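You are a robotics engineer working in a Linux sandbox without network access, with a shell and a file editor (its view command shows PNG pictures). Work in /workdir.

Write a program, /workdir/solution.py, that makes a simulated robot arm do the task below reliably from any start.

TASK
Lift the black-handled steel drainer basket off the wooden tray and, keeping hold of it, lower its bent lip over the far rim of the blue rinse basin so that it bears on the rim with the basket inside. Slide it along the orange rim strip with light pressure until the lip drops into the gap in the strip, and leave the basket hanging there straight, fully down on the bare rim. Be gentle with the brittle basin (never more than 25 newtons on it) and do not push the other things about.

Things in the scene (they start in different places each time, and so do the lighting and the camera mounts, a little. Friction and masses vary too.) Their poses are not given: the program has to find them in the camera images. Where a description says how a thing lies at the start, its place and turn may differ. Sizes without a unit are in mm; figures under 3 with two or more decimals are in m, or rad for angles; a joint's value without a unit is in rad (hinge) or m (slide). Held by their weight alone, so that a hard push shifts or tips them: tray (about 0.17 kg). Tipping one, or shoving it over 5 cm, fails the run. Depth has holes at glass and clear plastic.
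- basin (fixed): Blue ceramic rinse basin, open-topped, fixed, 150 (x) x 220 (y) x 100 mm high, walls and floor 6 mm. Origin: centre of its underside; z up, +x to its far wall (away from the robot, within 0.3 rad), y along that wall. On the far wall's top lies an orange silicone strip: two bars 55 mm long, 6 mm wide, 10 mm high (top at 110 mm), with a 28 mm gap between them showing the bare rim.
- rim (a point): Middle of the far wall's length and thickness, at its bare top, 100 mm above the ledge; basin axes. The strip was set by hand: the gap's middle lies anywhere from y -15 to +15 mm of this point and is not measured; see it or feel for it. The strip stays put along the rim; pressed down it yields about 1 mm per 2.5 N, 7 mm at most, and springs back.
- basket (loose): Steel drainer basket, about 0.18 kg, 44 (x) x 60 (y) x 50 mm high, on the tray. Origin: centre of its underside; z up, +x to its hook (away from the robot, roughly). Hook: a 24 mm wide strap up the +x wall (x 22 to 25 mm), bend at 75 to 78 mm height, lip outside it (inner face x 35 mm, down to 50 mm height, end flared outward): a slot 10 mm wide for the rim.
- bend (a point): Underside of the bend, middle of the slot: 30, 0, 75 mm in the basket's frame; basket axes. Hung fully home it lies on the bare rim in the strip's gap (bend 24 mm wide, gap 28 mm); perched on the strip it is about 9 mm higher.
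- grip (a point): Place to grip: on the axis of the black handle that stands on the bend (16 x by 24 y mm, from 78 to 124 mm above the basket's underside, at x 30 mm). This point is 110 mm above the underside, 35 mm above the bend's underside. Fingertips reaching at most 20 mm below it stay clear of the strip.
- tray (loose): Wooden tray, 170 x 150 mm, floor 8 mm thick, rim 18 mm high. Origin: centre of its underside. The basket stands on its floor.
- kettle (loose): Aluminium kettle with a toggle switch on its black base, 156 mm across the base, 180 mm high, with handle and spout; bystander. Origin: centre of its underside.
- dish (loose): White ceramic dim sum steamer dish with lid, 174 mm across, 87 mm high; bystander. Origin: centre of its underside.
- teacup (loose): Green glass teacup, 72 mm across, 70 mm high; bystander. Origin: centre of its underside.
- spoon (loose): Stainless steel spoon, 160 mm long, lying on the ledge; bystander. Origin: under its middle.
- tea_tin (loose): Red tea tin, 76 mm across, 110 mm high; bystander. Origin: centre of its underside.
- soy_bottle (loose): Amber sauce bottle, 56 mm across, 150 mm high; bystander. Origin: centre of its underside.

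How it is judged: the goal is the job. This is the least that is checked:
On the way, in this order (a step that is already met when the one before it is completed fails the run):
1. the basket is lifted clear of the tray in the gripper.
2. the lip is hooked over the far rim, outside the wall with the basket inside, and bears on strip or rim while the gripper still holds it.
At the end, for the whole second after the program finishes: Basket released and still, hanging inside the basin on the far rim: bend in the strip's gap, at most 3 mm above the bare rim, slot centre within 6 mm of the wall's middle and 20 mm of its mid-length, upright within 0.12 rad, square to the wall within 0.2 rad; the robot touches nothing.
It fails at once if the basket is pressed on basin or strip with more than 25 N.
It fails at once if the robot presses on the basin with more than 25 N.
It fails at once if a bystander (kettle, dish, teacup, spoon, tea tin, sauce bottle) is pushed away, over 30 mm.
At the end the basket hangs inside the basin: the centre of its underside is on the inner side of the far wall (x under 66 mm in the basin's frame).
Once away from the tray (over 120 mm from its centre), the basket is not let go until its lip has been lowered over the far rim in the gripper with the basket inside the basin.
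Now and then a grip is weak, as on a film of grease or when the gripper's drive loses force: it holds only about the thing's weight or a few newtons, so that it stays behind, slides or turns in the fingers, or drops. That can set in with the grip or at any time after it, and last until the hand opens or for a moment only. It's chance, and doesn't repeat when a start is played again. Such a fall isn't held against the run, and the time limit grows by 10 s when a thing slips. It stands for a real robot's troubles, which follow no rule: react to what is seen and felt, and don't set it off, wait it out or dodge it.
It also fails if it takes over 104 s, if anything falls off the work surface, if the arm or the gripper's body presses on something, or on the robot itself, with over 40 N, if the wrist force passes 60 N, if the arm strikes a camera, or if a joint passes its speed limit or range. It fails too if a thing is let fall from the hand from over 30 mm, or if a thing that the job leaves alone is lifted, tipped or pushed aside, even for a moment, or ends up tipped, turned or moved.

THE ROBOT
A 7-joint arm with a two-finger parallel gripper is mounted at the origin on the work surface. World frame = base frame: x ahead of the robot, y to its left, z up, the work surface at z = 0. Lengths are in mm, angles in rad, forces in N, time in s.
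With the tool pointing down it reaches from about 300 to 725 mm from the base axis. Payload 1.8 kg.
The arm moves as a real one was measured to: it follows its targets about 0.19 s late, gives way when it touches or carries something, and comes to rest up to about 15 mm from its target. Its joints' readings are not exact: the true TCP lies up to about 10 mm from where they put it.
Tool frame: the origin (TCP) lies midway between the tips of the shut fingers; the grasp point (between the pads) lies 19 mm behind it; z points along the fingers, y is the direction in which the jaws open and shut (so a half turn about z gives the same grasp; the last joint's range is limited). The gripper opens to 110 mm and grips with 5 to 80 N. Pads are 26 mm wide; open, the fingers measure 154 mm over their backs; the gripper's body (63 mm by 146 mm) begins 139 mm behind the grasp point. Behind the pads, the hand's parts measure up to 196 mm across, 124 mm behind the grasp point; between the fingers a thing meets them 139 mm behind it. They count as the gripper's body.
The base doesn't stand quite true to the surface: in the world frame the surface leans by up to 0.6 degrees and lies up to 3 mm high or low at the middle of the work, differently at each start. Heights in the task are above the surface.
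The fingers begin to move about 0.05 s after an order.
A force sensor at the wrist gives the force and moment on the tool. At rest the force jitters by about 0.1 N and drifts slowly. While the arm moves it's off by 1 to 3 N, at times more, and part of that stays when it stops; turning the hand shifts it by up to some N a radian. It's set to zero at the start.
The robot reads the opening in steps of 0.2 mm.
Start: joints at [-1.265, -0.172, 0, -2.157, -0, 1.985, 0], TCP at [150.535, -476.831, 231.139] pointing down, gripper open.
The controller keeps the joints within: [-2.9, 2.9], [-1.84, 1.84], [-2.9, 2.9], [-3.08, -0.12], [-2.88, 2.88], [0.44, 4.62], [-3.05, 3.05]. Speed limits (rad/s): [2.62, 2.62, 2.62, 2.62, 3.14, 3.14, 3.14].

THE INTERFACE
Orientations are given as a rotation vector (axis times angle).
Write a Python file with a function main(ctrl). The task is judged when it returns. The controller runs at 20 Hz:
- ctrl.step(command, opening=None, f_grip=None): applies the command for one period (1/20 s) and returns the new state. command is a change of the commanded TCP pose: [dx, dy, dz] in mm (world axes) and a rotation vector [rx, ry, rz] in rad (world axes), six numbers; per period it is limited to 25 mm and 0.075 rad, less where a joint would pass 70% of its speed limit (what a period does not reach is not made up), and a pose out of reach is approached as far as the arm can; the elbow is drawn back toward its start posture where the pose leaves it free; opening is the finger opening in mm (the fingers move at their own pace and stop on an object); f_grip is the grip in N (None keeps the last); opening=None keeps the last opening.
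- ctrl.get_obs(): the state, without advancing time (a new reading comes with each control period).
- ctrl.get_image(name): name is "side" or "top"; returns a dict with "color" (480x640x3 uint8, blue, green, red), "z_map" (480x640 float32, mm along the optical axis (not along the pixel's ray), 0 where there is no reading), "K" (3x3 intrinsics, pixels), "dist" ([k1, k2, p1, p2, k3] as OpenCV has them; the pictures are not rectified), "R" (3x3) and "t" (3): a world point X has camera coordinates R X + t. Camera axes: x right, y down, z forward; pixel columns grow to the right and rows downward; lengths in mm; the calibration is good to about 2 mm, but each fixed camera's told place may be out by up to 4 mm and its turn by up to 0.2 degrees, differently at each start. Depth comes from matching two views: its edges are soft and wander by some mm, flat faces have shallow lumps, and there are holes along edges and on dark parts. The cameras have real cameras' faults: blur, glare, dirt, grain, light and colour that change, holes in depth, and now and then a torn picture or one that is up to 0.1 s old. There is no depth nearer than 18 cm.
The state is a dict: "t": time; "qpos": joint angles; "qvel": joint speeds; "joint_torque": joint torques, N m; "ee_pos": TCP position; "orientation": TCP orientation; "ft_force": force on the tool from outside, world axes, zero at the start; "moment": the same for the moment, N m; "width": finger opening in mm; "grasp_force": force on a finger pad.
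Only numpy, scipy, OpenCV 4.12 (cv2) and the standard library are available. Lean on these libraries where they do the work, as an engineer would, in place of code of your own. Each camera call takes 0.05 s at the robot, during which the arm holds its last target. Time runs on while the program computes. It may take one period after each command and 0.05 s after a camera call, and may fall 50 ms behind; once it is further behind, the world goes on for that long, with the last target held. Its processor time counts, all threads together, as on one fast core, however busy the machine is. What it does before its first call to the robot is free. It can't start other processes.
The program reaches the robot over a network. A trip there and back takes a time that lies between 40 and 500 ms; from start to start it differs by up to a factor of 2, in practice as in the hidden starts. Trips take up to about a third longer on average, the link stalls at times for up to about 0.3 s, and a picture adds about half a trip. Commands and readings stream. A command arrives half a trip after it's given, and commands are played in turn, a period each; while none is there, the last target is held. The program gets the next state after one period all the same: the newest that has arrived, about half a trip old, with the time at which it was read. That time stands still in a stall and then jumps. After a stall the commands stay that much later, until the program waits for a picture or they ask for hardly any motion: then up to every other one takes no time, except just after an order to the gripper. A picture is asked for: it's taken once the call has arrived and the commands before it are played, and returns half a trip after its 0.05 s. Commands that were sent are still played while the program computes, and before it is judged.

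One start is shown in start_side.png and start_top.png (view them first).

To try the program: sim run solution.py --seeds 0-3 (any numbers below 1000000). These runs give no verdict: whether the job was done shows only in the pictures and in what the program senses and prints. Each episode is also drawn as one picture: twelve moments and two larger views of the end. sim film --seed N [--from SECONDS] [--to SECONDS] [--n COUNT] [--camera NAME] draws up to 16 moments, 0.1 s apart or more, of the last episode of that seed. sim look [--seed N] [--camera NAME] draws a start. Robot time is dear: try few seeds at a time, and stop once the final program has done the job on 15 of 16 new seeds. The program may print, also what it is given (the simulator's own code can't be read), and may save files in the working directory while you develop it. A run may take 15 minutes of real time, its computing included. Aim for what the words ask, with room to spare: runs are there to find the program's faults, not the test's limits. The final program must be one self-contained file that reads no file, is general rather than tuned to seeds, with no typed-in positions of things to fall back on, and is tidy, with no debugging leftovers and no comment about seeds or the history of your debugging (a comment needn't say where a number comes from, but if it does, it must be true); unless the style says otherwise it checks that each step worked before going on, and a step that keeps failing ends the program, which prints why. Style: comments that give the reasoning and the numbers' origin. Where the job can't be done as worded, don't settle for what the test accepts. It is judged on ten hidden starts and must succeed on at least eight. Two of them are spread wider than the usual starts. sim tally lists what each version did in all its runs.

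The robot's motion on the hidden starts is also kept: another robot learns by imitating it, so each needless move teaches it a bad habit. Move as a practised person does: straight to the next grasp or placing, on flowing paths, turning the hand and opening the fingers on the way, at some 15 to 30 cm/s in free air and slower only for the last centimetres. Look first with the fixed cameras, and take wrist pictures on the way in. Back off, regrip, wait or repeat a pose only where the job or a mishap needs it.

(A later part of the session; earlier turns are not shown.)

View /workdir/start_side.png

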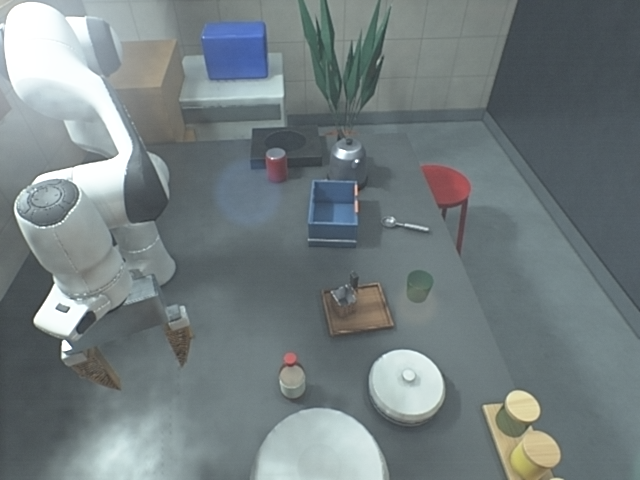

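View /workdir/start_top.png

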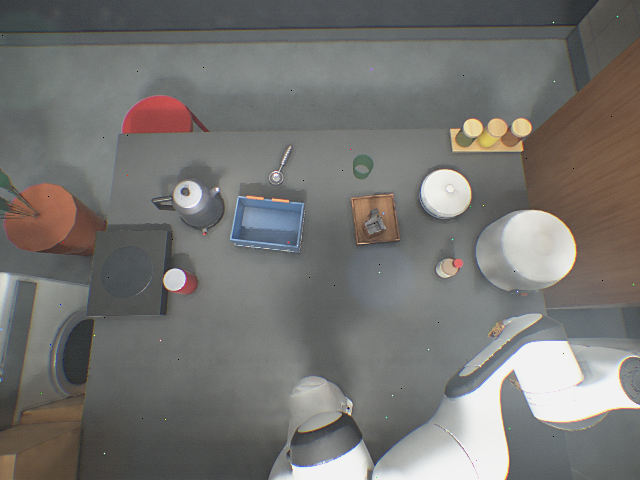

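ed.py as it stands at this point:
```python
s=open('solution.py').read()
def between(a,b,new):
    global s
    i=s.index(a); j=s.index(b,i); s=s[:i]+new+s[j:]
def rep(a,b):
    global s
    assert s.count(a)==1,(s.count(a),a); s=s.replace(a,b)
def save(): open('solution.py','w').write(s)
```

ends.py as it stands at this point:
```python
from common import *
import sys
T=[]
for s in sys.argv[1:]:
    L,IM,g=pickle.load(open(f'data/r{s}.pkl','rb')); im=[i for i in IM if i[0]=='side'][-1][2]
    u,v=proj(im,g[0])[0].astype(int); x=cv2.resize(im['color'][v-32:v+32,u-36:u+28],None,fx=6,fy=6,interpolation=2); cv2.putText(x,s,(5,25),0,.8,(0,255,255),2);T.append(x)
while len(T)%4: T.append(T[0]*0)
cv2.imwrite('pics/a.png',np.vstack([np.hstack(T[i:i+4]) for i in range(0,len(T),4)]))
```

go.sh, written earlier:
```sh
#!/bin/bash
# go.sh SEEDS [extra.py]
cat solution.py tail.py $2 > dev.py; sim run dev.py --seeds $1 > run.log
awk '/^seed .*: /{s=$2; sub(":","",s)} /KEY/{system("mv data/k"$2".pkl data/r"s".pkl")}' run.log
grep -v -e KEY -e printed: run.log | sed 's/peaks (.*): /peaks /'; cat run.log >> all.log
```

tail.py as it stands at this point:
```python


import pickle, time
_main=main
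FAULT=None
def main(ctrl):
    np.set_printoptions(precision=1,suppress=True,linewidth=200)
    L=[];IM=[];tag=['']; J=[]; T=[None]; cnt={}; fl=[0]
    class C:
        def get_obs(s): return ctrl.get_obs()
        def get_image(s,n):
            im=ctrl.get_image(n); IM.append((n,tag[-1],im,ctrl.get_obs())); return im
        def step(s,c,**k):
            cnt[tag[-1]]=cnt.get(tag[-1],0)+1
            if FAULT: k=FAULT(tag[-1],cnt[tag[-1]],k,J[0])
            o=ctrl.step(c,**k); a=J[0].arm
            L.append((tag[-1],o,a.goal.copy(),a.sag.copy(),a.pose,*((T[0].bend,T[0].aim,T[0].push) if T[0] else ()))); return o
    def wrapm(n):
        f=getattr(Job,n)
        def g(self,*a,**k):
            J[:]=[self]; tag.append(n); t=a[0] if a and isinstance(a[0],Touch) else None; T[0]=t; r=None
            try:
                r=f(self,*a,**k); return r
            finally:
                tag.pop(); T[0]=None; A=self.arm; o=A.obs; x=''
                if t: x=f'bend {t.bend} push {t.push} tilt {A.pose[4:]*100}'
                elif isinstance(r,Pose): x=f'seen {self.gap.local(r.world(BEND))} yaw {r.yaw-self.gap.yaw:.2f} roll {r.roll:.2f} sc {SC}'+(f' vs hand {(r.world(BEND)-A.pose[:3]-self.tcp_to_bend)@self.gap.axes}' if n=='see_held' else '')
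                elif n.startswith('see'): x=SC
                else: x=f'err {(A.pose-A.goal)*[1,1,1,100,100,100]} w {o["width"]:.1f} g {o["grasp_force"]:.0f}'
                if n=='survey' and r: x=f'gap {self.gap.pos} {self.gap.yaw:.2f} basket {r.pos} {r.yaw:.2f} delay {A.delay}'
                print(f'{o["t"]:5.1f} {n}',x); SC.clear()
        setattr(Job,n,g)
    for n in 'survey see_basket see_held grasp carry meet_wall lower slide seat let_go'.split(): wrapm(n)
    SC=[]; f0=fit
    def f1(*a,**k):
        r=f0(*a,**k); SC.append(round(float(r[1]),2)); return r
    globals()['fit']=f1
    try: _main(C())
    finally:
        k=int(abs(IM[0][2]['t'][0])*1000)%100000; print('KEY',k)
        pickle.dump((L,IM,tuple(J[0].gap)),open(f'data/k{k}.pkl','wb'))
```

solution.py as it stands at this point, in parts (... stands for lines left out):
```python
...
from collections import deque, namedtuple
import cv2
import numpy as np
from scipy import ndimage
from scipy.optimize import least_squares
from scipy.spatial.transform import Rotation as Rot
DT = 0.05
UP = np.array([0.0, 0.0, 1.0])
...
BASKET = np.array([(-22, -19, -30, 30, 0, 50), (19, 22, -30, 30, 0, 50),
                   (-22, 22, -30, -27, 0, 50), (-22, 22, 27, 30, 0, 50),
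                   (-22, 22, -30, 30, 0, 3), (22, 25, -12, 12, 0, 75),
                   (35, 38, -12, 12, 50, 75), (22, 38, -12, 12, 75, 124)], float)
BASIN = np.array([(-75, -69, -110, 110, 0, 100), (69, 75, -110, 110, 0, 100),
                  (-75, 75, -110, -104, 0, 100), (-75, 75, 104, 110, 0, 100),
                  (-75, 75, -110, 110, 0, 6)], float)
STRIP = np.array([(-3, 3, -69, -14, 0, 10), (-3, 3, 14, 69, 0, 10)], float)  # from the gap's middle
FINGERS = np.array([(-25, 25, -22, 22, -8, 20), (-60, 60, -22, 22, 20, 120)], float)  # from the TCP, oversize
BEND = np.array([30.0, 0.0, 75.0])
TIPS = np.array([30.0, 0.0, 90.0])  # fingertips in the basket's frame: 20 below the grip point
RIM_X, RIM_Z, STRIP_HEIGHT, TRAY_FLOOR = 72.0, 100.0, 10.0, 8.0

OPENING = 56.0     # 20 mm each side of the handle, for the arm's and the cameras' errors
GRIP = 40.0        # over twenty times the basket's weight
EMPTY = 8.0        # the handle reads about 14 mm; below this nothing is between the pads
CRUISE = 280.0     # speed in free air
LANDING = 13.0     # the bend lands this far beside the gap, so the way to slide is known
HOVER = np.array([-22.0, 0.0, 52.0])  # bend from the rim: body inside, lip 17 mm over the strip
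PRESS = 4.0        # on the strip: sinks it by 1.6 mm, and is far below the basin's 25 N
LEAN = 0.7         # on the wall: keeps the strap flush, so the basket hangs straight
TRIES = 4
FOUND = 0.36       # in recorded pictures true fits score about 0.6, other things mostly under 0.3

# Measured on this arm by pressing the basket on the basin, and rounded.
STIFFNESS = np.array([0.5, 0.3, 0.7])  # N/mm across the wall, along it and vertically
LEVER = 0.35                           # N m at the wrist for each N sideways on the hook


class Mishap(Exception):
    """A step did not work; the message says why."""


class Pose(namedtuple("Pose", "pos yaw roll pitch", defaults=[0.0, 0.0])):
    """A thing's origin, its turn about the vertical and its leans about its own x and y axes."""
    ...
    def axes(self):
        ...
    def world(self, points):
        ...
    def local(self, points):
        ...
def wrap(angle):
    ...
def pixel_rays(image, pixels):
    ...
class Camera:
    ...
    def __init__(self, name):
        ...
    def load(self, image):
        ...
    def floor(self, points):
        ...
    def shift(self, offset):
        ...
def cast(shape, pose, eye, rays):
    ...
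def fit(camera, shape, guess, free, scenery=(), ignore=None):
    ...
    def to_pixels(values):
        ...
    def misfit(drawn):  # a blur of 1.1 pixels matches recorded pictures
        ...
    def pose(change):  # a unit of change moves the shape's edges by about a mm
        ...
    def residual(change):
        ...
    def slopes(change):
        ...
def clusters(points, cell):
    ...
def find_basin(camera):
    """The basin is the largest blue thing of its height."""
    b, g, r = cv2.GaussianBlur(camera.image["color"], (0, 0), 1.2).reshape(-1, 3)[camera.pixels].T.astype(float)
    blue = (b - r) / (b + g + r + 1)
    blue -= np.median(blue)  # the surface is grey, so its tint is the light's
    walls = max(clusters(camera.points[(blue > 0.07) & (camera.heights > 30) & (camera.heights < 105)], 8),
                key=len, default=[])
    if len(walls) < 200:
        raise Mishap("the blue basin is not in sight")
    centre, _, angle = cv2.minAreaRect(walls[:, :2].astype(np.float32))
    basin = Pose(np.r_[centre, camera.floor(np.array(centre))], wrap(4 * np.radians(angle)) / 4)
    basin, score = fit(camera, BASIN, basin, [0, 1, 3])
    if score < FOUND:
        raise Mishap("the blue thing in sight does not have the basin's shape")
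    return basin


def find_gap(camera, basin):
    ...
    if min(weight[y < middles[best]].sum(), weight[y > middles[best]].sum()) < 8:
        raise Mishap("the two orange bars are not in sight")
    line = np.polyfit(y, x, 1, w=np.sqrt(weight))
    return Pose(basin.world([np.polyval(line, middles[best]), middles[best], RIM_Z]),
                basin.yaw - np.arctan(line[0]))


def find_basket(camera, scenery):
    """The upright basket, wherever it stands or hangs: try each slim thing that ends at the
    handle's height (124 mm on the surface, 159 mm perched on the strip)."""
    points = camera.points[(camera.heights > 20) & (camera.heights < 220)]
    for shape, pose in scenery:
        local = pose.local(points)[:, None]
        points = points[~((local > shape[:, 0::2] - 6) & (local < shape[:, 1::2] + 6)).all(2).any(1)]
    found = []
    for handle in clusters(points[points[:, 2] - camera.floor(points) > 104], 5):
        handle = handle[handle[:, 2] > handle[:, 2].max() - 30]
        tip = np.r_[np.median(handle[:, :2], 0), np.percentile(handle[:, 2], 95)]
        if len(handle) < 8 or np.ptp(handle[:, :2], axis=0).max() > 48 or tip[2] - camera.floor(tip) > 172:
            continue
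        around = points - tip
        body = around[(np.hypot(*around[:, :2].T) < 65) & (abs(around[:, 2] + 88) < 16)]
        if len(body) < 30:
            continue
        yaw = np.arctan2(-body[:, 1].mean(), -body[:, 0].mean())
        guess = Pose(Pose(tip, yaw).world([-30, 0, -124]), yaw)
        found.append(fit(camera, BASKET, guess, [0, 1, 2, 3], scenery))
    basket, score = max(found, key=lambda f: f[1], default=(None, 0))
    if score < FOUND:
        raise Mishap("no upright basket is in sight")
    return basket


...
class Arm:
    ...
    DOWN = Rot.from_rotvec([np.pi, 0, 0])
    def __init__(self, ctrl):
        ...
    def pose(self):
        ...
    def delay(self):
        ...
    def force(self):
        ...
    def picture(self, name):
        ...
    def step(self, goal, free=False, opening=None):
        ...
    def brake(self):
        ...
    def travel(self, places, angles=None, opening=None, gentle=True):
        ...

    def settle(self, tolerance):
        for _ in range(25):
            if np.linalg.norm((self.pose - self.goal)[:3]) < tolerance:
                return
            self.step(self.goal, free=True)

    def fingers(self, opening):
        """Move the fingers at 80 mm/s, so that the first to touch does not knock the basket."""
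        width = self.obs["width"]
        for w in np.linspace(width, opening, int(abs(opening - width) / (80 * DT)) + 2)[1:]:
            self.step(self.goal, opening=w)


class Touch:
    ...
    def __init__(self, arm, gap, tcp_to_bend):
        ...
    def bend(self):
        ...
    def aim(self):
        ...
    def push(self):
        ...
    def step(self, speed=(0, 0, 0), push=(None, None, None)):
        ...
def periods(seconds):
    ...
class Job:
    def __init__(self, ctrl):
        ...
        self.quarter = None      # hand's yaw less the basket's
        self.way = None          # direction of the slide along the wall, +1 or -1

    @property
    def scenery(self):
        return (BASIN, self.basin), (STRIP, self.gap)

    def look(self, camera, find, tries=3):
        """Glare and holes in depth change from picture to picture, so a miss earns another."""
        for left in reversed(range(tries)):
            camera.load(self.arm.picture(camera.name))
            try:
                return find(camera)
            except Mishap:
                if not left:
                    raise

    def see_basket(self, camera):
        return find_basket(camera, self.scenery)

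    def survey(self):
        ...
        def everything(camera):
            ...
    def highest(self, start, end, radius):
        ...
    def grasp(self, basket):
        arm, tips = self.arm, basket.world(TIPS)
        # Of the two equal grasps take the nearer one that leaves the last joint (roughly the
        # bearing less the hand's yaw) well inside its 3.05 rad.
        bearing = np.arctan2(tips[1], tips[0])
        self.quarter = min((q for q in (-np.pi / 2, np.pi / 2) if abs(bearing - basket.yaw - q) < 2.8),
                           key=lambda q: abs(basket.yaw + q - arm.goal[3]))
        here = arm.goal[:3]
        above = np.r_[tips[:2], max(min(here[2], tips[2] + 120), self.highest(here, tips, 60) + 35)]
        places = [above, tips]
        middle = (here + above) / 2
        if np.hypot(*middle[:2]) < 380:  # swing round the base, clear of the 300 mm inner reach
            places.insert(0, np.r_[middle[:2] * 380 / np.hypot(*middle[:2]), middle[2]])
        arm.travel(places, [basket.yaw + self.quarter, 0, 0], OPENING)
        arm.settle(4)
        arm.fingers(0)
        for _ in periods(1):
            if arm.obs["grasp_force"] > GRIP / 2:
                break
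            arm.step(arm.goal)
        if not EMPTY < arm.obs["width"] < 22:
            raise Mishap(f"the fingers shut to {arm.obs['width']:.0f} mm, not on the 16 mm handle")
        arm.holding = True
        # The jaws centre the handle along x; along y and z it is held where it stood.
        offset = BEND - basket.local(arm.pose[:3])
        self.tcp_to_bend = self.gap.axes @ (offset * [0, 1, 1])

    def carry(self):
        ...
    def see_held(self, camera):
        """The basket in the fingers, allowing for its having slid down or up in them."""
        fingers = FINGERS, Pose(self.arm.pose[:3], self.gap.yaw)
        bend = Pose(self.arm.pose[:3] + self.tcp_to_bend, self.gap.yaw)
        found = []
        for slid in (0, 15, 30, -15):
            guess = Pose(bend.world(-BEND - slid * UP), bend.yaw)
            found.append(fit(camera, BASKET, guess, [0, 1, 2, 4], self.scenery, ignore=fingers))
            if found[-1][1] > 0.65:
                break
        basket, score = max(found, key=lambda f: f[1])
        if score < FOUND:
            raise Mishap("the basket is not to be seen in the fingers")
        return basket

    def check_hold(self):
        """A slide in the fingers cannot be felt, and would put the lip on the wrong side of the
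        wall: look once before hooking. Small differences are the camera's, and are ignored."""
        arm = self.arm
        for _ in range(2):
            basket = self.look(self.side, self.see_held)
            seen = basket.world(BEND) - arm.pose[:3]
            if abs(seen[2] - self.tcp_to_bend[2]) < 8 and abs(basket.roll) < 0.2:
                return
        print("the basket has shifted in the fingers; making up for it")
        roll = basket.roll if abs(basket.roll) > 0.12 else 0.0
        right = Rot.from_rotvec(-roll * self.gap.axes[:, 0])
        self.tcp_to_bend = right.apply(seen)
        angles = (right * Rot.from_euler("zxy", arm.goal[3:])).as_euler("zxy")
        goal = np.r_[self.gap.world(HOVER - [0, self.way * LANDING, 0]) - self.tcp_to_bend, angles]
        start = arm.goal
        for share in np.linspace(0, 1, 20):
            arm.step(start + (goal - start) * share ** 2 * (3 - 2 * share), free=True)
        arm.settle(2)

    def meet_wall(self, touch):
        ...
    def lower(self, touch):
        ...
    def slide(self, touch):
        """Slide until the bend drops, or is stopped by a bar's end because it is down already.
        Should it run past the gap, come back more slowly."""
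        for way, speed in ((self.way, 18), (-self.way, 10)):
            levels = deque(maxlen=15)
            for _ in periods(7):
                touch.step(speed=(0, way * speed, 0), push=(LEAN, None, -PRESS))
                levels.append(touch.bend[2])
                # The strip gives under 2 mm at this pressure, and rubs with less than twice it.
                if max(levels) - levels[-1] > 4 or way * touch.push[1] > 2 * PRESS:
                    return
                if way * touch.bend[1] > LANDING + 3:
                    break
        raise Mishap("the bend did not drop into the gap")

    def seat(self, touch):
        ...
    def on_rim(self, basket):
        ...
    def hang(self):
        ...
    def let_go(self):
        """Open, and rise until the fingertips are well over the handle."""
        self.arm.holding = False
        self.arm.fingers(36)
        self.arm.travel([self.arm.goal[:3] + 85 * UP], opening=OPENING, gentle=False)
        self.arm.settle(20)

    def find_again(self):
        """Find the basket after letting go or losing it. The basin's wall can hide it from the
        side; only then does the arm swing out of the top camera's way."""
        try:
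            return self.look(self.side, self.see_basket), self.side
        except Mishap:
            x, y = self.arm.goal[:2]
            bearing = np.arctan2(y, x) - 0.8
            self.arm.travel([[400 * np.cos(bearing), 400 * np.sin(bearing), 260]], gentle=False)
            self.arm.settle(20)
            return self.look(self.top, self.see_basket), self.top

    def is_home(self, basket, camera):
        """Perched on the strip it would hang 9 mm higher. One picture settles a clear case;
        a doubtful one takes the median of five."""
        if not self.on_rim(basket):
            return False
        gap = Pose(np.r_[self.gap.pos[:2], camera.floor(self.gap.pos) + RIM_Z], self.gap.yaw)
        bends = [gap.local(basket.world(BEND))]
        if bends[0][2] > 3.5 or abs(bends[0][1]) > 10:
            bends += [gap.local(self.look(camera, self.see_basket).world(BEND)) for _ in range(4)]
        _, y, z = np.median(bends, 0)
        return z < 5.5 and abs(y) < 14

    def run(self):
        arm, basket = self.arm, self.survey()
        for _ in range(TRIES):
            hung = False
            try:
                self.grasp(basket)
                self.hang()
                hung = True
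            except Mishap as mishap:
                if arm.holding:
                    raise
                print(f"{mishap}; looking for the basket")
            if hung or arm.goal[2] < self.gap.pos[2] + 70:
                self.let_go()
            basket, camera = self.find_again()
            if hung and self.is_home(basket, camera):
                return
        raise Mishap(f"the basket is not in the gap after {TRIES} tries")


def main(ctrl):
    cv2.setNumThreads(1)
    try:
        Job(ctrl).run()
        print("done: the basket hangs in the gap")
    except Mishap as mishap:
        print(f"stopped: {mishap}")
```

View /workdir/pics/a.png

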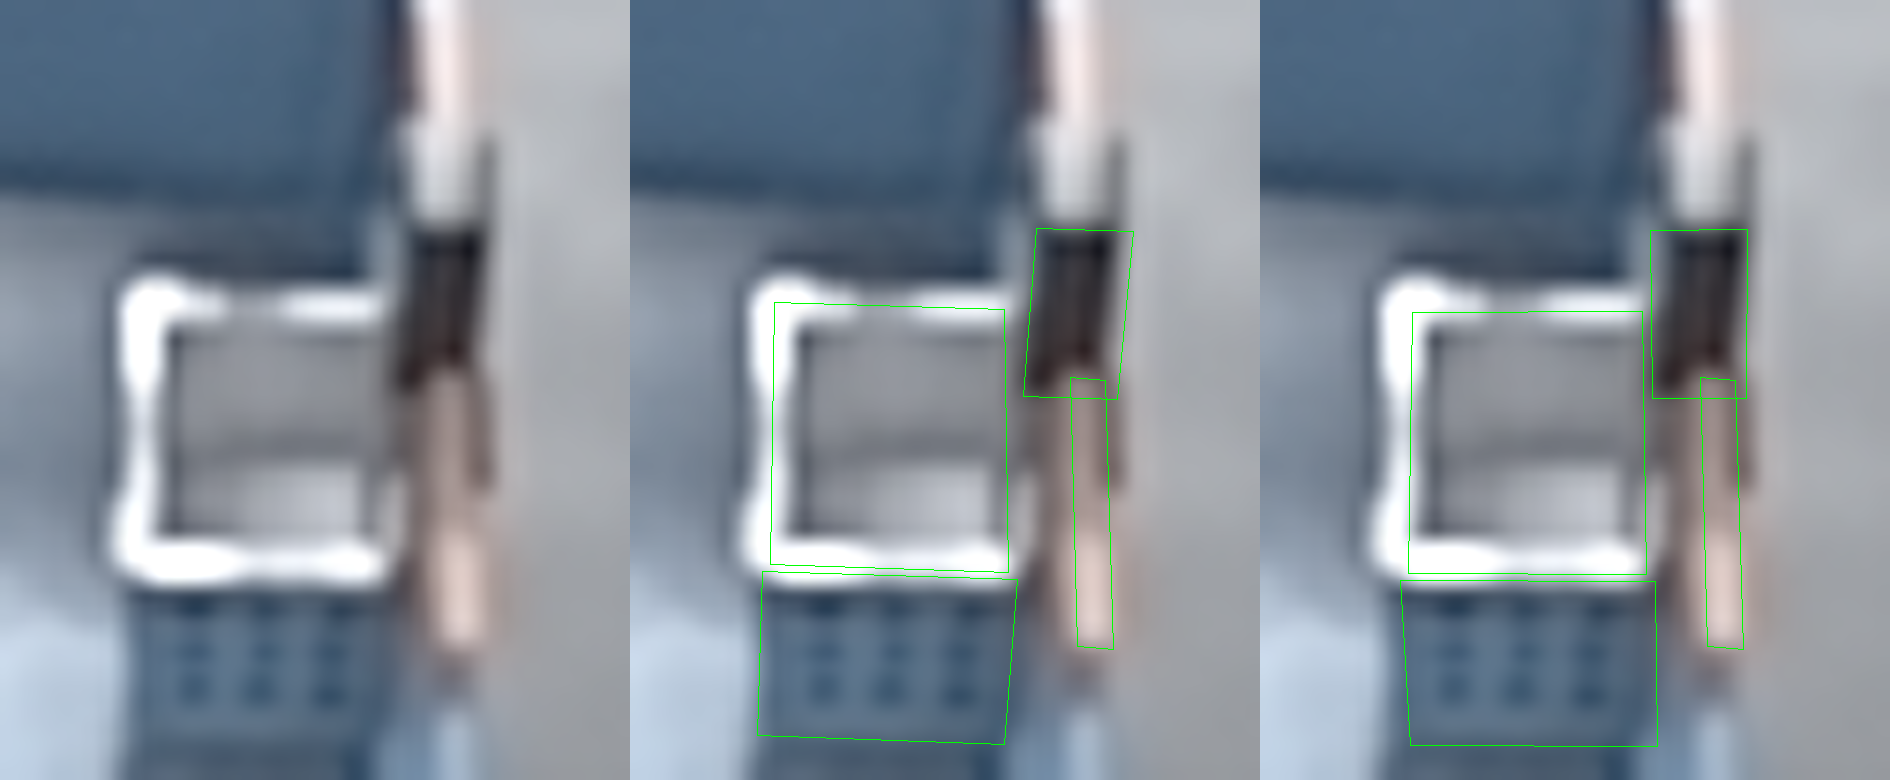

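```bash
cd /workdir; cat > e4.py <<'E'
from ed import *
rep("OPENING = 56.0     # 20 mm each side of the handle, for the arm's and the cameras' errors","OPENING = 72.0     # 28 mm each side of the handle, for the arm's lag and the arm's and cameras' errors")
rep("52.0])  # bend from the rim: body inside, lip 17 mm over the strip","54.0])  # bend from the rim: body inside, lip about 15 mm over the strip")
rep("TRIES = 4\n","HANG_PITCH = -0.07  # let go, the basket takes up the slot's 4 mm of play and leans in by about this\nTRIES = 4\n")
rep("keeps the strap flush, so the basket hangs straight","keeps the strap flush, so that the wall guides the hook")
rep('''    def fingers(self, opening):''','''    def fingers(self, start, end, free=False):''')
rep('''        width = self.obs["width"]
        for w in np.linspace(width, opening, int(abs(opening - width) / (80 * DT)) + 2)[1:]:
            self.step(self.goal, opening=w)''','''        for width in np.linspace(start, end, int(abs(end - start) / (80 * DT)) + 2)[1:]:
            self.step(self.goal, free, width)''')
rep('''        arm.settle(4)
        arm.fingers(0)
''','''        arm.fingers(OPENING, 48, free=True)  # the fingers start in while the late arm arrives
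        arm.settle(7)
        arm.fingers(48, 0, free=True)
''')
rep('''        self.arm.fingers(36)
        self.arm.travel([self.arm.goal[:3] + 85 * UP], opening=OPENING, gentle=False)''','''        width = self.arm.obs["width"]
        self.arm.fingers(width, max(width, 50))
        self.arm.travel([self.arm.goal[:3] + 95 * UP], gentle=False)''')
rep('''            if found[-1][1] > 0.65:''','''            if found[-1][1] > 0.55:''')
between("    def find_again","def main",'''    def find_again(self):
        """Find a basket that was lost. The basin's wall can hide it from the side; only then
        does the arm swing out of the top camera's way."""
        try:
            return self.look(self.side, self.see_basket, tries=2)
        except Mishap:
            x, y = self.arm.goal[:2]
            bearing = np.arctan2(y, x) - 0.8
            self.arm.travel([[400 * np.cos(bearing), 400 * np.sin(bearing), 260]], gentle=False)
            self.arm.settle(20)
            return self.look(self.top, self.see_basket)

    def see_hung(self, camera):
        """The basket on the rim. The fit starts halfway between home and perched on the strip."""
        bend = Pose(self.gap.world([0, 0, STRIP_HEIGHT / 2]), self.gap.yaw, 0, HANG_PITCH)
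        basket, score = fit(camera, BASKET, bend._replace(pos=bend.world(-BEND)), [0, 1, 2, 4],
                            self.scenery, self.fingers)
        if score < FOUND or not self.on_rim(basket):
            raise Mishap("the basket is not to be seen on the rim")
        return basket

    def check_home(self):
        """Returns None if the basket is home, else its pose. Perched on the strip it hangs 9 mm
        higher. One picture settles a clear case; a doubtful one takes the median of five."""
        seen = []
        for limit in (3.5, -np.inf, -np.inf, -np.inf, 5):
            basket = self.look(self.side, self.see_hung)
            seen.append([basket.world(BEND)[2] - self.side.floor(self.gap.pos) - RIM_Z, basket.roll])
            height, roll = np.median(seen, 0)
            if height < limit and abs(roll) < 0.12:
                return None
        return basket

    def run(self):
        arm, basket = self.arm, self.survey()
        for _ in range(TRIES):
            try:
                self.grasp(basket)
                self.hang()
                self.let_go()
                basket = self.check_home()
                if basket is None:
                    return
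                print("the basket is not down in the gap; taking it again")
            except Mishap as mishap:
                if arm.holding:  # it may not be let go until it is hooked on
                    raise
                print(f"{mishap}; looking for the basket")
                if arm.goal[2] < self.gap.pos[2] + 80:
                    self.let_go()
                basket = self.find_again()
        raise Mishap(f"the basket is not in the gap after {TRIES} tries")


''')
rep('''        fingers = FINGERS, Pose(self.arm.pose[:3], self.gap.yaw)
''','')
rep("self.scenery, ignore=fingers))","self.scenery, self.fingers))")
rep('''    def look(self''','''    @property
    def fingers(self):
        """Oversize boxes round the tapering fingers, for leaving them out of a fit."""
        tip, pose = self.arm.obs["width"] / 2 + 18, self.arm.pose
        boxes = np.array([(-22, 22, -tip, tip, -8, 20), (-22, 22, -tip - 35, tip + 35, 20, 120)])
        return boxes, Pose(pose[:3], pose[3])

    def look(self''')
between("FINGERS = ","BEND = ","")
rep("def find_basket(camera, scenery):","def find_basket(camera, scenery, fingers):")
rep("for shape, pose in scenery:","for shape, pose in (*scenery, fingers):")
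rep("[0, 1, 2, 3], scenery))","[0, 1, 2, 3], scenery, fingers))")
rep("find_basket(camera, self.scenery)","find_basket(camera, self.scenery, self.fingers)")
save()
E
python3 e4.py; sed -i 's/see_held grasp/see_held see_hung grasp/' tail.py; ./go.sh 4-11 | grep -v drawn;  python3 ends.py 4 5 6 7 8 9 10 11
```

View /workdir/pics/a.png

```text
seed 4: ran (19.34 s, 0.36 s of it while the program computed)
  peaks {'wrist_N': 5.42, 'joint_speed': 0.32}
      0.3 see_basket seen [-138.8  307.4  -16.3] yaw -0.25 roll 0.00 sc [0.61, -0.27, 0.7]
      0.9 see_basket seen [-138.8  305.9  -15.3] yaw -0.27 roll 0.00 sc [-0.09, 0.56]
      0.9 survey gap [ 604.  -246.9  100.4] -0.15 basket [485.7  89.7   8.5] -0.41 delay 12
      6.3 grasp err [ 1.1 -0.6  0.2 -0.1 -0.3 -0.3] w 14.1 g 40
      8.9 carry err [-7.2 -4.3 24.  -0.9 -2.2  0.8] w 14.1 g 40
      9.5 see_held seen [-31.7  14.2  54.7] yaw 0.00 roll -0.02 sc [0.6] vs hand [-5.4  4.1  4.3]
     11.1 meet_wall bend [ 5.   9.1 48.7] push [1.  0.1 0. ] tilt [-0.9  0.5]
     13.2 lower bend [ 5.7  9.4 10.4] push [ 1.8 -0.1 -3.2] tilt [0.4 2.8]
     14.7 slide bend [ 3.7 -6.5  6. ] push [-0.  -1.3 -0. ] tilt [0.5 2.3]
     15.9 seat bend [ 5.4 -6.1  2.1] push [ 0.5 -0.3 -2. ] tilt [0.9 1.9]
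     17.4 let_go err [  6.2  -2.7 -18.7   0.7  -0.5  -1.9] w 49.9 g 0
     17.9 see_hung seen [-3.1 -0.9  0.8] yaw 0.00 roll -0.02 sc [0.79]
    done: the basket hangs in the gap
seed 5: ran (18.37 s, 0.34 s of it while the program computed)
  peaks {'wrist_N': 5.75, 'joint_speed': 0.28}
      0.3 see_basket seen [  33.9 -320.1  -21.9] yaw -0.12 roll 0.00 sc [0.61, -0.51, 0.56]
      0.9 see_basket seen [  32.7 -322.7  -14. ] yaw -0.16 roll 0.00 sc [-0.21, 0.69]
      0.9 survey gap [523.6 238.3 103.5] -0.04 basket [516.3 -77.8   8.7] -0.17 delay 12
      5.5 grasp err [-0.9 -0.6  2.5  0.1 -0.1 -0.3] w 14.1 g 35
      8.1 carry err [-3.8 -5.8 15.5 -0.  -0.8  1.2] w 13.8 g 40
      8.5 see_held seen [-30.  -19.8  57.4] yaw 0.00 roll -0.03 sc [0.62] vs hand [-8.3 -0.1  3.9]
     10.6 meet_wall bend [  8.9 -17.8  50.2] push [ 1.   0.1 -0.2] tilt [1.2 0.1]
     12.7 lower bend [  8.3 -16.8   8.6] push [ 2.   0.2 -3.2] tilt [0.2 1.8]
     14.3 slide bend [5.1 0.8 4.9] push [0.1 0.1 0.3] tilt [0.4 0.8]
     14.9 seat bend [4.9 2.6 0.6] push [ 0.5  0.2 -1.9] tilt [0.2 0.9]
     16.5 let_go err [ 10.    4.8 -11.6   0.4   1.1  -1.9] w 49.9 g 0
     17.0 see_hung seen [-3.4  2.2  0.6] yaw 0.00 roll -0.02 sc [0.55]
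    done: the basket hangs in the gap
seed 6: ran (20.69 s, 0.59 s of it while the program computed)
  peaks {'wrist_N': 3.98, 'joint_speed': 0.36}
      0.2 see_basket seen [-14.9 328.3 -18.7] yaw -0.39 roll 0.00 sc [0.65, 0.08, 0.61]
      0.8 see_basket seen [-15.9 327.1 -14. ] yaw -0.44 roll 0.00 sc [-0.1, 0.47]
      0.8 survey gap [684.5 -66.  103.1] 0.03 basket [630.7 272.5  11. ] -0.37 delay 12
      6.7 grasp err [ 0.9 -2.  -4.6 -0.9 -0.4 -0.1] w 14.1 g 40
      9.3 carry err [-5.8 -0.4 14.9 -0.9 -0.1  1.7] w 14.1 g 40
      9.7 see_held seen [-30.1  21.9  60.9] yaw 0.00 roll 0.00 sc [0.68] vs hand [-2.7  8.6  2.9]
     11.7 meet_wall bend [ 3.3 13.4 55. ] push [ 0.8  0.1 -0.1] tilt [-0.  -1.2]
     14.3 lower bend [ 4.5 14.4  7.8] push [ 1.7 -0.1 -3. ] tilt [0.3 1.2]
     16.2 slide bend [ 1.7 -7.2  3.1] push [-0.1 -1.9 -0.7] tilt [0.6 0.8]
     17.2 seat bend [ 1.9 -6.9 -0.5] push [ 0.5 -0.8 -1.9] tilt [1.2 0.6]
     18.8 let_go err [  6.1   2.4 -14.8   0.5   0.9  -2.4] w 49.9 g 0
     19.2 see_hung seen [-1.7  1.7  1. ] yaw 0.00 roll 0.01 sc [0.68]
    done: the basket hangs in the gap
seed 7: ran (19.07 s, 0.51 s of it while the program computed)
  peaks {'wrist_N': 6.79, 'joint_speed': 0.31}
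      0.2 see_basket seen [  -1.9 -322.1  -22.9] yaw 0.38 roll 0.00 sc [0.7, -0.04, 0.61, 0.18]
      0.7 see_basket seen [  -5.2 -314.8  -21. ] yaw 0.57 roll 0.00 sc [0.3, 0.67, 0.19]
      0.7 survey gap [616.1 244.6 104. ] -0.07 basket [565.4 -87.8   9.7] 0.38 delay 11
      5.4 grasp err [-1.4 -1.4  2.6 -0.3 -0.6 -0.2] w 14.1 g 30
      7.9 carry err [-7.3 -3.   5.7  0.8  1.   2.5] w 13.8 g 40
      8.2 see_held seen [-33.9 -29.9  60. ] yaw 0.00 roll 0.04 sc [0.61] vs hand [ -9.9 -15.1   7.4]
      9.9 meet_wall bend [ 10.7 -15.5  50.1] push [ 0.8 -0.2 -0.4] tilt [ 0.2 -1.4]
     12.0 lower bend [ 11.2 -17.7   9.5] push [ 2.  -0.1 -3.1] tilt [-2.1  0.8]
     14.5 slide bend [7.3 5.  5.2] push [-0.   2.8 -0.9] tilt [-2.6 -0.9]
     15.5 seat bend [9.6 4.7 1.8] push [ 0.7  0.6 -1.8] tilt [-3.1 -0.5]
     17.1 let_go err [  5.3   1.  -14.6  -1.2   0.4  -2.4] w 49.9 g 0
     17.6 see_hung seen [-1.2 -2.8 -0.1] yaw 0.00 roll 0.02 sc [0.46]
    done: the basket hangs in the gap
seed 8: ran (19.11 s, 0.28 s of it while the program computed)
  peaks {'wrist_N': 4.07, 'joint_speed': 0.3}
      0.3 see_basket seen [ 92.3 269.9 -20.2] yaw -0.20 roll 0.00 sc [0.6, 0.53]
      0.8 see_basket seen [ 91.2 269.8 -21.5] yaw -0.11 roll 0.00 sc [-0.02, 0.51]
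      0.8 survey gap [ 557.3 -123.5   99.8] 0.27 basket [543.8 158.2   7. ] 0.10 delay 11
      6.3 grasp err [ 4.8  0.2 -3.1 -0.1 -0.9 -0.3] w 14.1 g 38
      8.8 carry err [-9.1 -7.2 28.6 -0.6 -0.7  1.8] w 14.1 g 40
      9.3 see_held seen [-35.5  11.   61. ] yaw 0.00 roll -0.00 sc [0.73] vs hand [-3.9 -1.3  5.5]
     11.5 meet_wall bend [ 3.6 13.8 51.5] push [ 1.1 -0.1  0. ] tilt [ 0.1 -0.8]
     13.8 lower bend [ 4.3 12.3  8.4] push [ 1.6 -0.3 -3. ] tilt [0.3 0.9]
     15.2 slide bend [ 1.7 -0.7  3.1] push [ 0.1  0.  -0.1] tilt [0.3 0.2]
     15.8 seat bend [ 2.  -2.7 -0.2] push [ 0.5 -0.2 -1.8] tilt [0.6 0.2]
     17.3 let_go err [  9.2  -2.  -11.3   1.1   0.4  -2. ] w 49.9 g 0
     17.6 see_hung seen [-0.8  0.8  0.4] yaw 0.00 roll -0.03 sc [0.7]
    done: the basket hangs in the gap
seed 9: ran (18.25 s, 0.57 s of it while the program computed)
  peaks {'wrist_N': 4.33, 'joint_speed': 0.26}
      0.2 see_basket seen [-131.6 -380.9  -17.1] yaw -0.32 roll 0.00 sc [0.66, -0.01, 0.57]
      0.7 see_basket seen [-137.8 -376.9  -19.3] yaw -0.35 roll 0.00 sc [-0.13, 0.57]
      0.7 survey gap [515.3 331.3  93.6] 0.27 basket [459.9 -69.1   2.7] -0.06 delay 11
      5.2 grasp err [-0.7  0.2  2.8  0.   0.1 -0.3] w 13.8 g 40
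      8.0 carry err [-7.4 -8.5  7.4 -0.5  0.   2.9] w 13.8 g 40
      8.3 see_held seen [-34.4 -20.6  58. ] yaw 0.00 roll -0.02 sc [0.5, 0.48, 0.48, 0.51] vs hand [-9.  -1.5  4.6]
     10.1 meet_wall bend [  5.  -18.8  50.7] push [ 0.8 -0.   0. ] tilt [0.4 0. ]
     12.1 lower bend [  4.8 -20.9   9.1] push [ 2.2 -0.3 -3.2] tilt [-2.   1.3]
     14.1 slide bend [1.2 4.4 4.6] push [-0.   0.2 -0.3] tilt [-2.4  0.1]
     14.9 seat bend [3.  3.9 1.1] push [ 0.4 -0.2 -1.8] tilt [-2.5 -0.3]
     16.4 let_go err [  8.3   2.8 -10.8  -0.4   0.7  -2.3] w 49.9 g 0
     16.8 see_hung seen [-5.1  4.1  2.3] yaw 0.00 roll -0.01 sc [0.43]
    done: the basket hangs in the gap
seed 10: ran (18.36 s, 0.32 s of it while the program computed)
  peaks {'wrist_N': 4.65, 'joint_speed': 0.28}
      0.2 see_basket seen [-105.9  326.9  -16.3] yaw 0.54 roll 0.00 sc [0.58, 0.58]
      0.6 see_basket seen [-107.6  331.4  -14.8] yaw 0.61 roll 0.00 sc [-0.2, 0.61]
      0.6 survey gap [ 626.2 -197.7   99.5] -0.11 basket [530.2 125.8  10.1] 0.45 delay 10
      5.8 grasp err [ 2.5 -0.6 -0.  -0.2 -0.5 -0.2] w 13.8 g 40
      8.4 carry err [-10.7  -2.2  11.2  -1.6  -0.5   2.4] w 13.8 g 40
      8.8 see_held seen [-30.8   7.1  57.6] yaw 0.00 roll 0.05 sc [0.65] vs hand [-5.3 -4.5  4.4]
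     10.4 meet_wall bend [ 7.  11.9 50.4] push [ 0.8  0.2 -0.1] tilt [-0.5 -0.6]
     12.3 lower bend [ 8.  12.5 11.1] push [ 1.8  0.  -3.1] tilt [0.7 1.8]
     14.0 slide bend [ 6.  -2.7  6.4] push [ 0.1 -2.6 -1.2] tilt [0.9 1.2]
     15.0 seat bend [ 7.7 -2.   2.6] push [ 0.8  0.5 -2. ] tilt [1.7 0.8]
     16.5 let_go err [  7.5   1.3 -14.5   0.1   0.8  -2.7] w 49.9 g 0
     16.9 see_hung seen [ 0.9 -0.9  1.1] yaw 0.00 roll -0.00 sc [0.64]
    done: the basket hangs in the gap
seed 11: ran (19.64 s, 0.4 s of it while the program computed)
  peaks {'wrist_N': 4.11, 'joint_speed': 0.32}
      0.6 see_basket seen [-82.9 355.  -21.4] yaw 0.02 roll 0.00 sc [-0.61, 0.66, 0.56]
      1.1 see_basket seen [-81.6 359.6 -15.7] yaw 0.17 roll 0.00 sc [-0.22, 0.17, 0.43]
      1.1 survey gap [ 664.1 -135.5   99.1] -0.18 basket [614.5 231.7   6.2] -0.10 delay 10
      6.7 grasp err [ 3.2 -0.5 -3.4 -1.2 -0.5 -0.4] w 13.8 g 40
      9.4 carry err [-8.3 -0.7 12.8  0.3  0.   1.8] w 13.8 g 40
      9.7 see_held seen [-32.7  12.2  59.4] yaw 0.00 roll -0.03 sc [0.65] vs hand [-6.3 -0.1  1.9]
     11.7 meet_wall bend [ 7.5 14.2 53.4] push [0.9 0.  0.3] tilt [-0.2 -1.1]
     13.9 lower bend [ 8.7 15.   9.3] push [ 1.8  0.  -3.1] tilt [0.6 1.1]
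     15.6 slide bend [ 7.3 -5.6  3.6] push [-0.1 -1.7  0.4] tilt [0.9 0.7]
     16.5 seat bend [ 7.4 -5.   1.1] push [ 0.5  0.  -2. ] tilt [1.  0.4]
     17.9 let_go err [  4.3   2.3 -12.3   0.5   0.5  -2.4] w 49.9 g 0
     18.3 see_hung seen [ 0.9 -5.   0.2] yaw 0.00 roll 0.03 sc [0.62]
    done: the basket hangs in the gap
8 run
```

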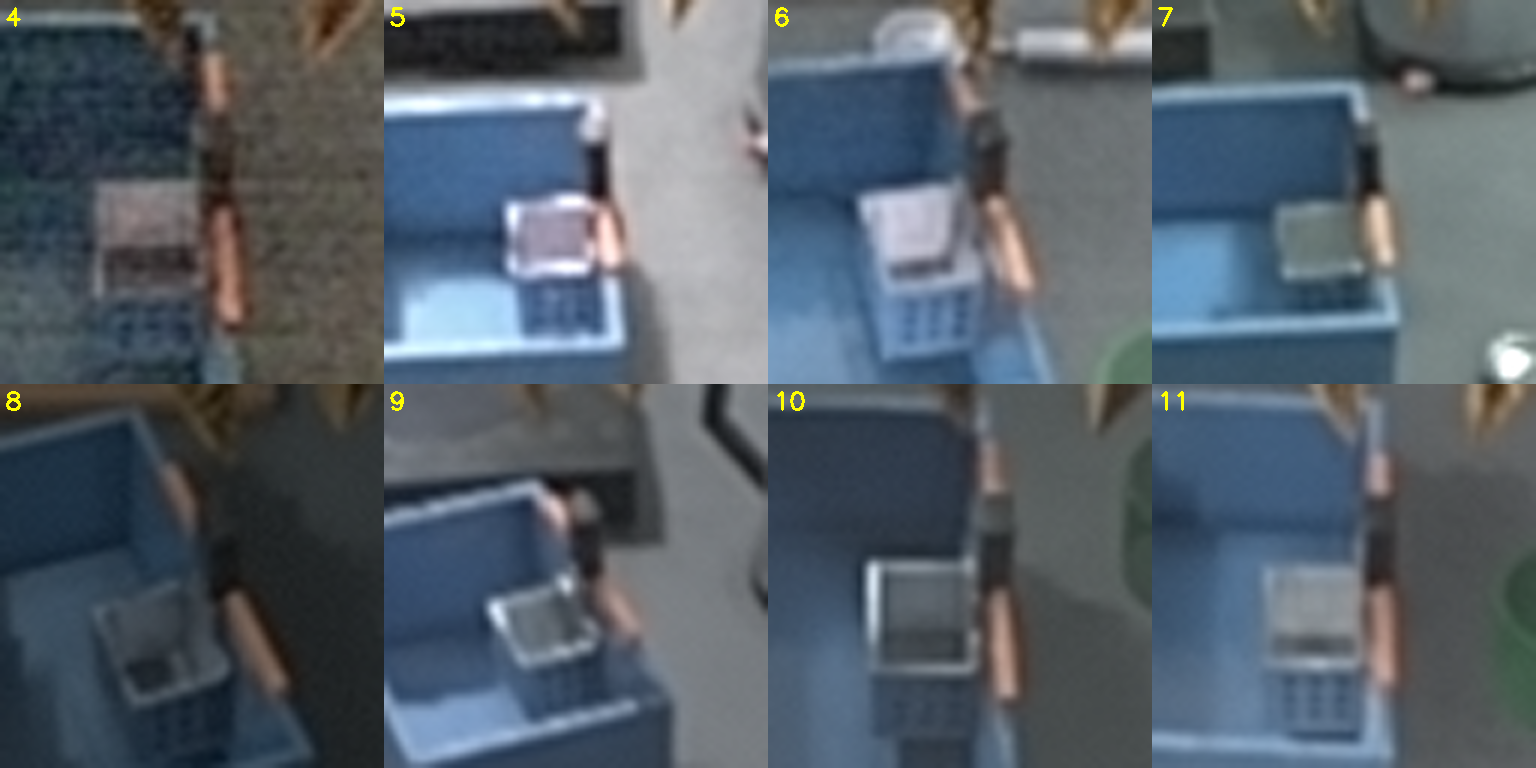

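```bash
cd /workdir; cat > e5.py <<'E'
from ed import *
rep("LANDING = 13.0 ","LANDING = 11.0 ")
rep("way * touch.bend[1] > LANDING + 3:","way * touch.bend[1] > 18:  # over twice the error seen in the gap's place")
rep("FOUND = 0.36 ","PRESENT = 0.25     # enough of a fit where the basket is expected, and nothing else can be\nFOUND = 0.36 ")
rep("if score < FOUND or not self.on_rim","if score < PRESENT or not self.on_rim")
rep('''        if score < FOUND:
            raise Mishap("the basket is not to be seen in''','''        if score < PRESENT:
            raise Mishap("the basket is not to be seen in''')
rep("abs(seen[2] - self.tcp_to_bend[2]) < 8","-5 < seen[2] - self.tcp_to_bend[2] < 12")
rep('''each N sideways on the hook
''','''each N sideways on the hook
SHORT = 4.0                            # the true TCP is, on average, this much nearer the base than read
''')
rep('''        here = arm.goal[:3]
        above =''','''        short = SHORT * np.array([np.cos(bearing), np.sin(bearing), 0])
        here, tips = arm.goal[:3], tips + short
        above =''')
rep('''        offset = BEND - basket.local(arm.pose[:3])
        self.tcp_to_bend = self.gap.axes @ (offset * [0, 1, 1])
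''','''        offset = BEND - basket.local(arm.pose[:3])
        self.tcp_to_bend = self.gap.axes @ [-SHORT, *offset[1:]]
''')
rep("short = SHORT * np.array([np.cos(bearing), np.sin(bearing), 0])\n        here, tips = arm.goal[:3], tips + short","here = arm.goal[:3]")
rep("basket.world(TIPS)","basket.world(TIPS + [SHORT, 0, 0])")
save()
E
python3 e5.py
f(){ cat > f.py <<E
def FAULT(tag,n,k,J):
    if tag=='$2' and n==$3: print('FAULT'); return dict(opening=$5,f_grip=40)
    if tag=='$2' and n==$4: return dict(opening=0,f_grip=40)
    return k
E
./go.sh $1 f.py; }
f 12 carry 1 16 22; f 13 carry 25 26 17; f 14 carry 24 28 22; f 15 meet_wall 8 12 22
cat > f.py <<E
def FAULT(tag,n,k,J):
    if tag=='lower' and n==5: print('FAULT'); return dict(opening=0,f_grip=5)
    return k
E
./go.sh 16 f.py
```

```text
seed 12: ran (21.79 s, 0.61 s of it while the program computed)
  peaks {'wrist_N': 3.97, 'joint_speed': 0.33}
      0.2 see_basket seen [ -30.2 -259.9  -19.9] yaw -0.31 roll 0.00 sc [0.66, -0.36, 0.57]
      0.7 see_basket seen [ -31.5 -264.5  -17.3] yaw -0.37 roll 0.00 sc [-0.17, 0.59]
      0.7 survey gap [654.7 233.2 102.3] -0.09 basket [574.7 -11.1  10.7] -0.41 delay 10
      5.5 grasp err [ 0.6 -3.3  0.3  0.1 -1.3 -0.2] w 14.1 g 40
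    FAULT
      6.7 carry err [ -7.4 -85.8   0.8 -12.8  -1.3  -2.8] w 0.5 g 0
    the basket slipped out of the fingers; looking for the basket
      7.0 see_basket seen [ -32.6 -258.8  -16.9] yaw -0.35 roll 0.00 sc [-0.18, 0.54, 0.24]
     10.1 grasp err [ 0.9 -0.3  2.  -0.1  0.  -0.4] w 14.1 g 40
     12.4 carry err [-8.9  4.7  5.2 -0.5  1.8  2.5] w 14.1 g 40
     12.7 see_held seen [-34.9  -8.4  55. ] yaw 0.00 roll -0.01 sc [0.48, 0.49, 0.49, 0.49] vs hand [-9.2 -0.1  5. ]
     14.2 meet_wall bend [ 4.6 -8.8 48. ] push [ 0.8 -0.2 -0.1] tilt [ 0.2 -1. ]
     16.1 lower bend [  5.2 -10.9   8.8] push [ 2.   0.  -3.4] tilt [-2.  1.]
     17.5 slide bend [2.  2.1 4.7] push [-0.   0.9 -0.6] tilt [-2.5  0.3]
     18.6 seat bend [3.7 1.9 0.8] push [ 0.6  0.  -2. ] tilt [-2.8  0. ]
     20.0 let_go err [  6.9   1.  -16.5  -1.1  -0.2  -2.4] w 49.9 g 0
     20.4 see_hung seen [-6.   3.6 -0.6] yaw 0.00 roll 0.00 sc [0.49]
    done: the basket hangs in the gap
seed 12 drawn, picture: /workdir/pics/film_23_12.png
1 run
seed 13: ran (19.43 s, 0.55 s of it while the program computed)
  peaks {'wrist_N': 3.57, 'joint_speed': 0.25}
      0.2 see_basket seen [  28.1 -329.9  -19.8] yaw 0.03 roll 0.00 sc [0.58, -0.14, 0.11, 0.07, 0.55]
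      1.0 see_basket seen [  22.  -336.8  -20.5] yaw 0.03 roll 0.00 sc [-0.09, 0.55]
      1.0 survey gap [479.2 216.  104.7] -0.04 basket [ 463.5 -114.4   11. ] -0.01 delay 14
      6.3 grasp err [-1.3 -0.2  1.1 -0.   0.1 -0.4] w 13.8 g 40
    FAULT
      8.9 carry err [-3.8 -8.6 18.2  0.5 -1.6  1.1] w 13.8 g 40
      9.3 see_held seen [-24.8 -21.6  55.6] yaw 0.00 roll -0.01 sc [0.62] vs hand [-2.2 -1.5  1. ]
     11.3 meet_wall bend [  4.5 -17.1  51. ] push [ 1.5  0.4 -0.8] tilt [1.9 1.2]
     13.4 lower bend [  3.5 -14.9   8.4] push [ 1.6  0.3 -3. ] tilt [1.7 2.7]
     15.1 slide bend [0.8 3.3 3.4] push [-0.   0.2 -0.5] tilt [1.5 1.5]
     16.1 seat bend [ 2.7  3.2 -0.3] push [-0.   0.5 -1.8] tilt [1.2 1.5]
     17.6 let_go err [ 8.5  5.7 -9.5  0.5  1.6 -1.4] w 49.9 g 0
     18.0 see_hung seen [-0.3 -0.3  0.6] yaw 0.00 roll 0.04 sc [0.6]
    done: the basket hangs in the gap
seed 13 drawn, picture: /workdir/pics/film_24_13.png
1 run
seed 14: ran (17.56 s, 1.07 s of it while the program computed)
  peaks {'wrist_N': 27.82, 'joint_speed': 0.51}
      0.3 see_basket seen [-138.2 -328.8  -18.6] yaw -0.13 roll 0.00 sc [0.61, 0.0, 0.6]
      0.8 see_basket seen [-141.5 -333.8  -21.6] yaw -0.09 roll 0.00 sc [-0.1, 0.66]
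      0.8 survey gap [645.3 146.8 103.3] 0.32 basket [ 588.2 -214.8   12.6] 0.20 delay 11
      5.3 grasp err [-0.3 -3.6  0.8 -0.3 -1.3  0.6] w 14.1 g 40
    FAULT
      7.2 carry err [  3.7 -72.9   6.1   1.    0.7  -1.2] w 0.5 g 0
    the basket slipped out of the fingers; looking for the basket
      7.6 see_basket [0.19, -0.11]
      8.2 see_basket seen [102.3 146.8 -18.3] yaw -1.39 roll 0.00 sc [0.19, -0.09, 0.46]
      9.9 grasp err [ -8.9   2.6  42.7 -63.    0.1   1.5] w 71.9 g 19
    the hand came down on something; looking for the basket
     11.0 let_go err [  3.3  -5.7 -16.2 -16.5  -0.9  -0. ] w 71.9 g 0
     11.4 see_basket [0.14]
     11.9 see_basket [0.24]
     15.2 see_basket [-0.17]
     15.6 see_basket [-0.17]
     16.0 see_basket [-0.03]
    stopped: no upright basket is in sight
seed 14 drawn, picture: /workdir/pics/film_25_14.png
1 run
seed 15: ran (38.31 s, 0.49 s of it while the program computed)
  peaks {'wrist_N': 9.39, 'joint_speed': 0.43}
      0.3 see_basket seen [-100.4  265.   -16.5] yaw 0.17 roll 0.00 sc [0.59, -0.41, 0.65]
      0.9 see_basket seen [-99.3 264.4 -18.8] yaw 0.16 roll 0.00 sc [-0.29, 0.61]
      0.9 survey gap [ 520.7 -114.2   97.1] -0.17 basket [437.6 164.5   7.5] -0.01 delay 12
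      6.2 grasp err [ 0.5  0.1  2.3 -0.   0.2 -0.1] w 13.8 g 40
      8.5 carry err [-8.3  8.  31.5 -3.2  1.1 -0.2] w 13.8 g 40
      9.2 see_held seen [-24.1  20.8  55.2] yaw 0.00 roll -0.05 sc [0.66] vs hand [-3.1  5.9  2.4]
    FAULT
     10.3 meet_wall bend [-7.8 15.8 52.6] push [ 0.2  0.  -1.7] tilt [ 0.4 -0.1]
    the basket slipped out of the fingers; looking for the basket
     12.0 let_go err [  9.7  -0.2 -17.   -0.1   0.3  -1.1] w 49.9 g 0
     12.4 see_basket seen [-97.2  42.7 -20. ] yaw 1.32 roll 0.00 sc [-0.08, 0.67]
     15.6 grasp err [-0.8 -1.4  1.3  0.7 -0.5 -0.4] w 14.3 g 40
     17.4 carry err [-7.2 -3.7  7.9 39.5 -1.2  1.8] w 14.3 g 40
     17.9 see_held seen [-20.   -2.7  52.9] yaw 0.00 roll -0.01 sc [0.56] vs hand [  3.3 -11.1   3.3]
     19.2 meet_wall bend [-5.2  8.4 47. ] push [1.5 0.  0.1] tilt [-0.3  1. ]
     24.2 lower bend [-4.1  8.7 26. ] push [ 0.7  0.3 -5. ] tilt [-0.1  1.2]
    the bend did not come to bear on the strip; looking at it
     24.7 see_held seen [-1.6  2.1 27.5] yaw 0.00 roll -0.00 sc [0.65] vs hand [ 2.5 -6.6  1.5]
     26.1 carry err [-9.7  0.6 11.1  1.5  0.1  0.9] w 14.3 g 40
     26.6 see_held seen [-33.4  10.2  54. ] yaw 0.00 roll -0.01 sc [0.68] vs hand [-3.3 -0.   2.7]
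     28.8 meet_wall bend [ 1.2  9.5 47.3] push [ 1.   0.1 -0.3] tilt [ 0.  -0.1]
     30.7 lower bend [1.1 9.7 8.3] push [ 2.1 -0.1 -3.1] tilt [0.5 1.8]
     32.7 slide bend [-0.1 -0.   3.1] push [ 0.  -4.4 -0.8] tilt [1.4 1. ]
     34.6 seat bend [ 0.3  4.4 -0. ] push [ 0.7  0.6 -3. ] tilt [2.3 0.2]
     36.2 let_go err [  8.4   3.1 -16.6  -1.3   1.   -2.5] w 49.9 g 0
     36.8 see_hung seen [-4.1  1.  -0.3] yaw 0.00 roll 0.06 sc [0.74]
    done: the basket hangs in the gap
seed 15 drawn, picture: /workdir/pics/film_26_15.png
1 run
seed 16: ran (18.22 s, 0.42 s of it while the program computed)
  peaks {'wrist_N': 4.4, 'joint_speed': 0.31}
      0.3 see_basket seen [ -34.1 -309.9  -17.4] yaw -0.28 roll 0.00 sc [0.7, -0.36, 0.59]
      0.9 see_basket seen [ -31.6 -310.6  -10.7] yaw -0.29 roll 0.00 sc [-0.34, 0.55]
      0.9 survey gap [642.9 171.4  99.6] 0.01 basket [ 583.3 -130.7    9.5] -0.28 delay 12
      5.5 grasp err [-1.2 -3.5  1.5  0.4 -1.2  0.1] w 14.1 g 40
      8.0 carry err [-8.  -1.  10.6 -0.6  1.   1.7] w 13.8 g 40
      8.4 see_held seen [-28.8 -15.2  57.3] yaw 0.00 roll 0.03 sc [0.63] vs hand [-5.2 -2.8  4.7]
      9.9 meet_wall bend [  3.6 -14.9  49.8] push [ 1.2 -0.2 -0.8] tilt [-0.4 -1.1]
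    FAULT
     11.9 lower bend [  4.1 -17.2   9.9] push [ 1.9  0.1 -3.1] tilt [-2.1  0.9]
     13.6 slide bend [1.8 1.4 5.8] push [-0.1  1.3 -0.6] tilt [-2.   0.3]
     14.8 seat bend [3.4 1.  1.6] push [ 0.5  0.4 -1.8] tilt [-2.   0.1]
     16.3 let_go err [  6.8  -0.2 -11.9  -1.3   0.   -2.4] w 49.9 g 0
     16.7 see_hung seen [-2.6  2.  -0.9] yaw 0.00 roll -0.01 sc [0.56]
    done: the basket hangs in the gap
seed 16 drawn, picture: /workdir/pics/film_27_16.png
1 run
```

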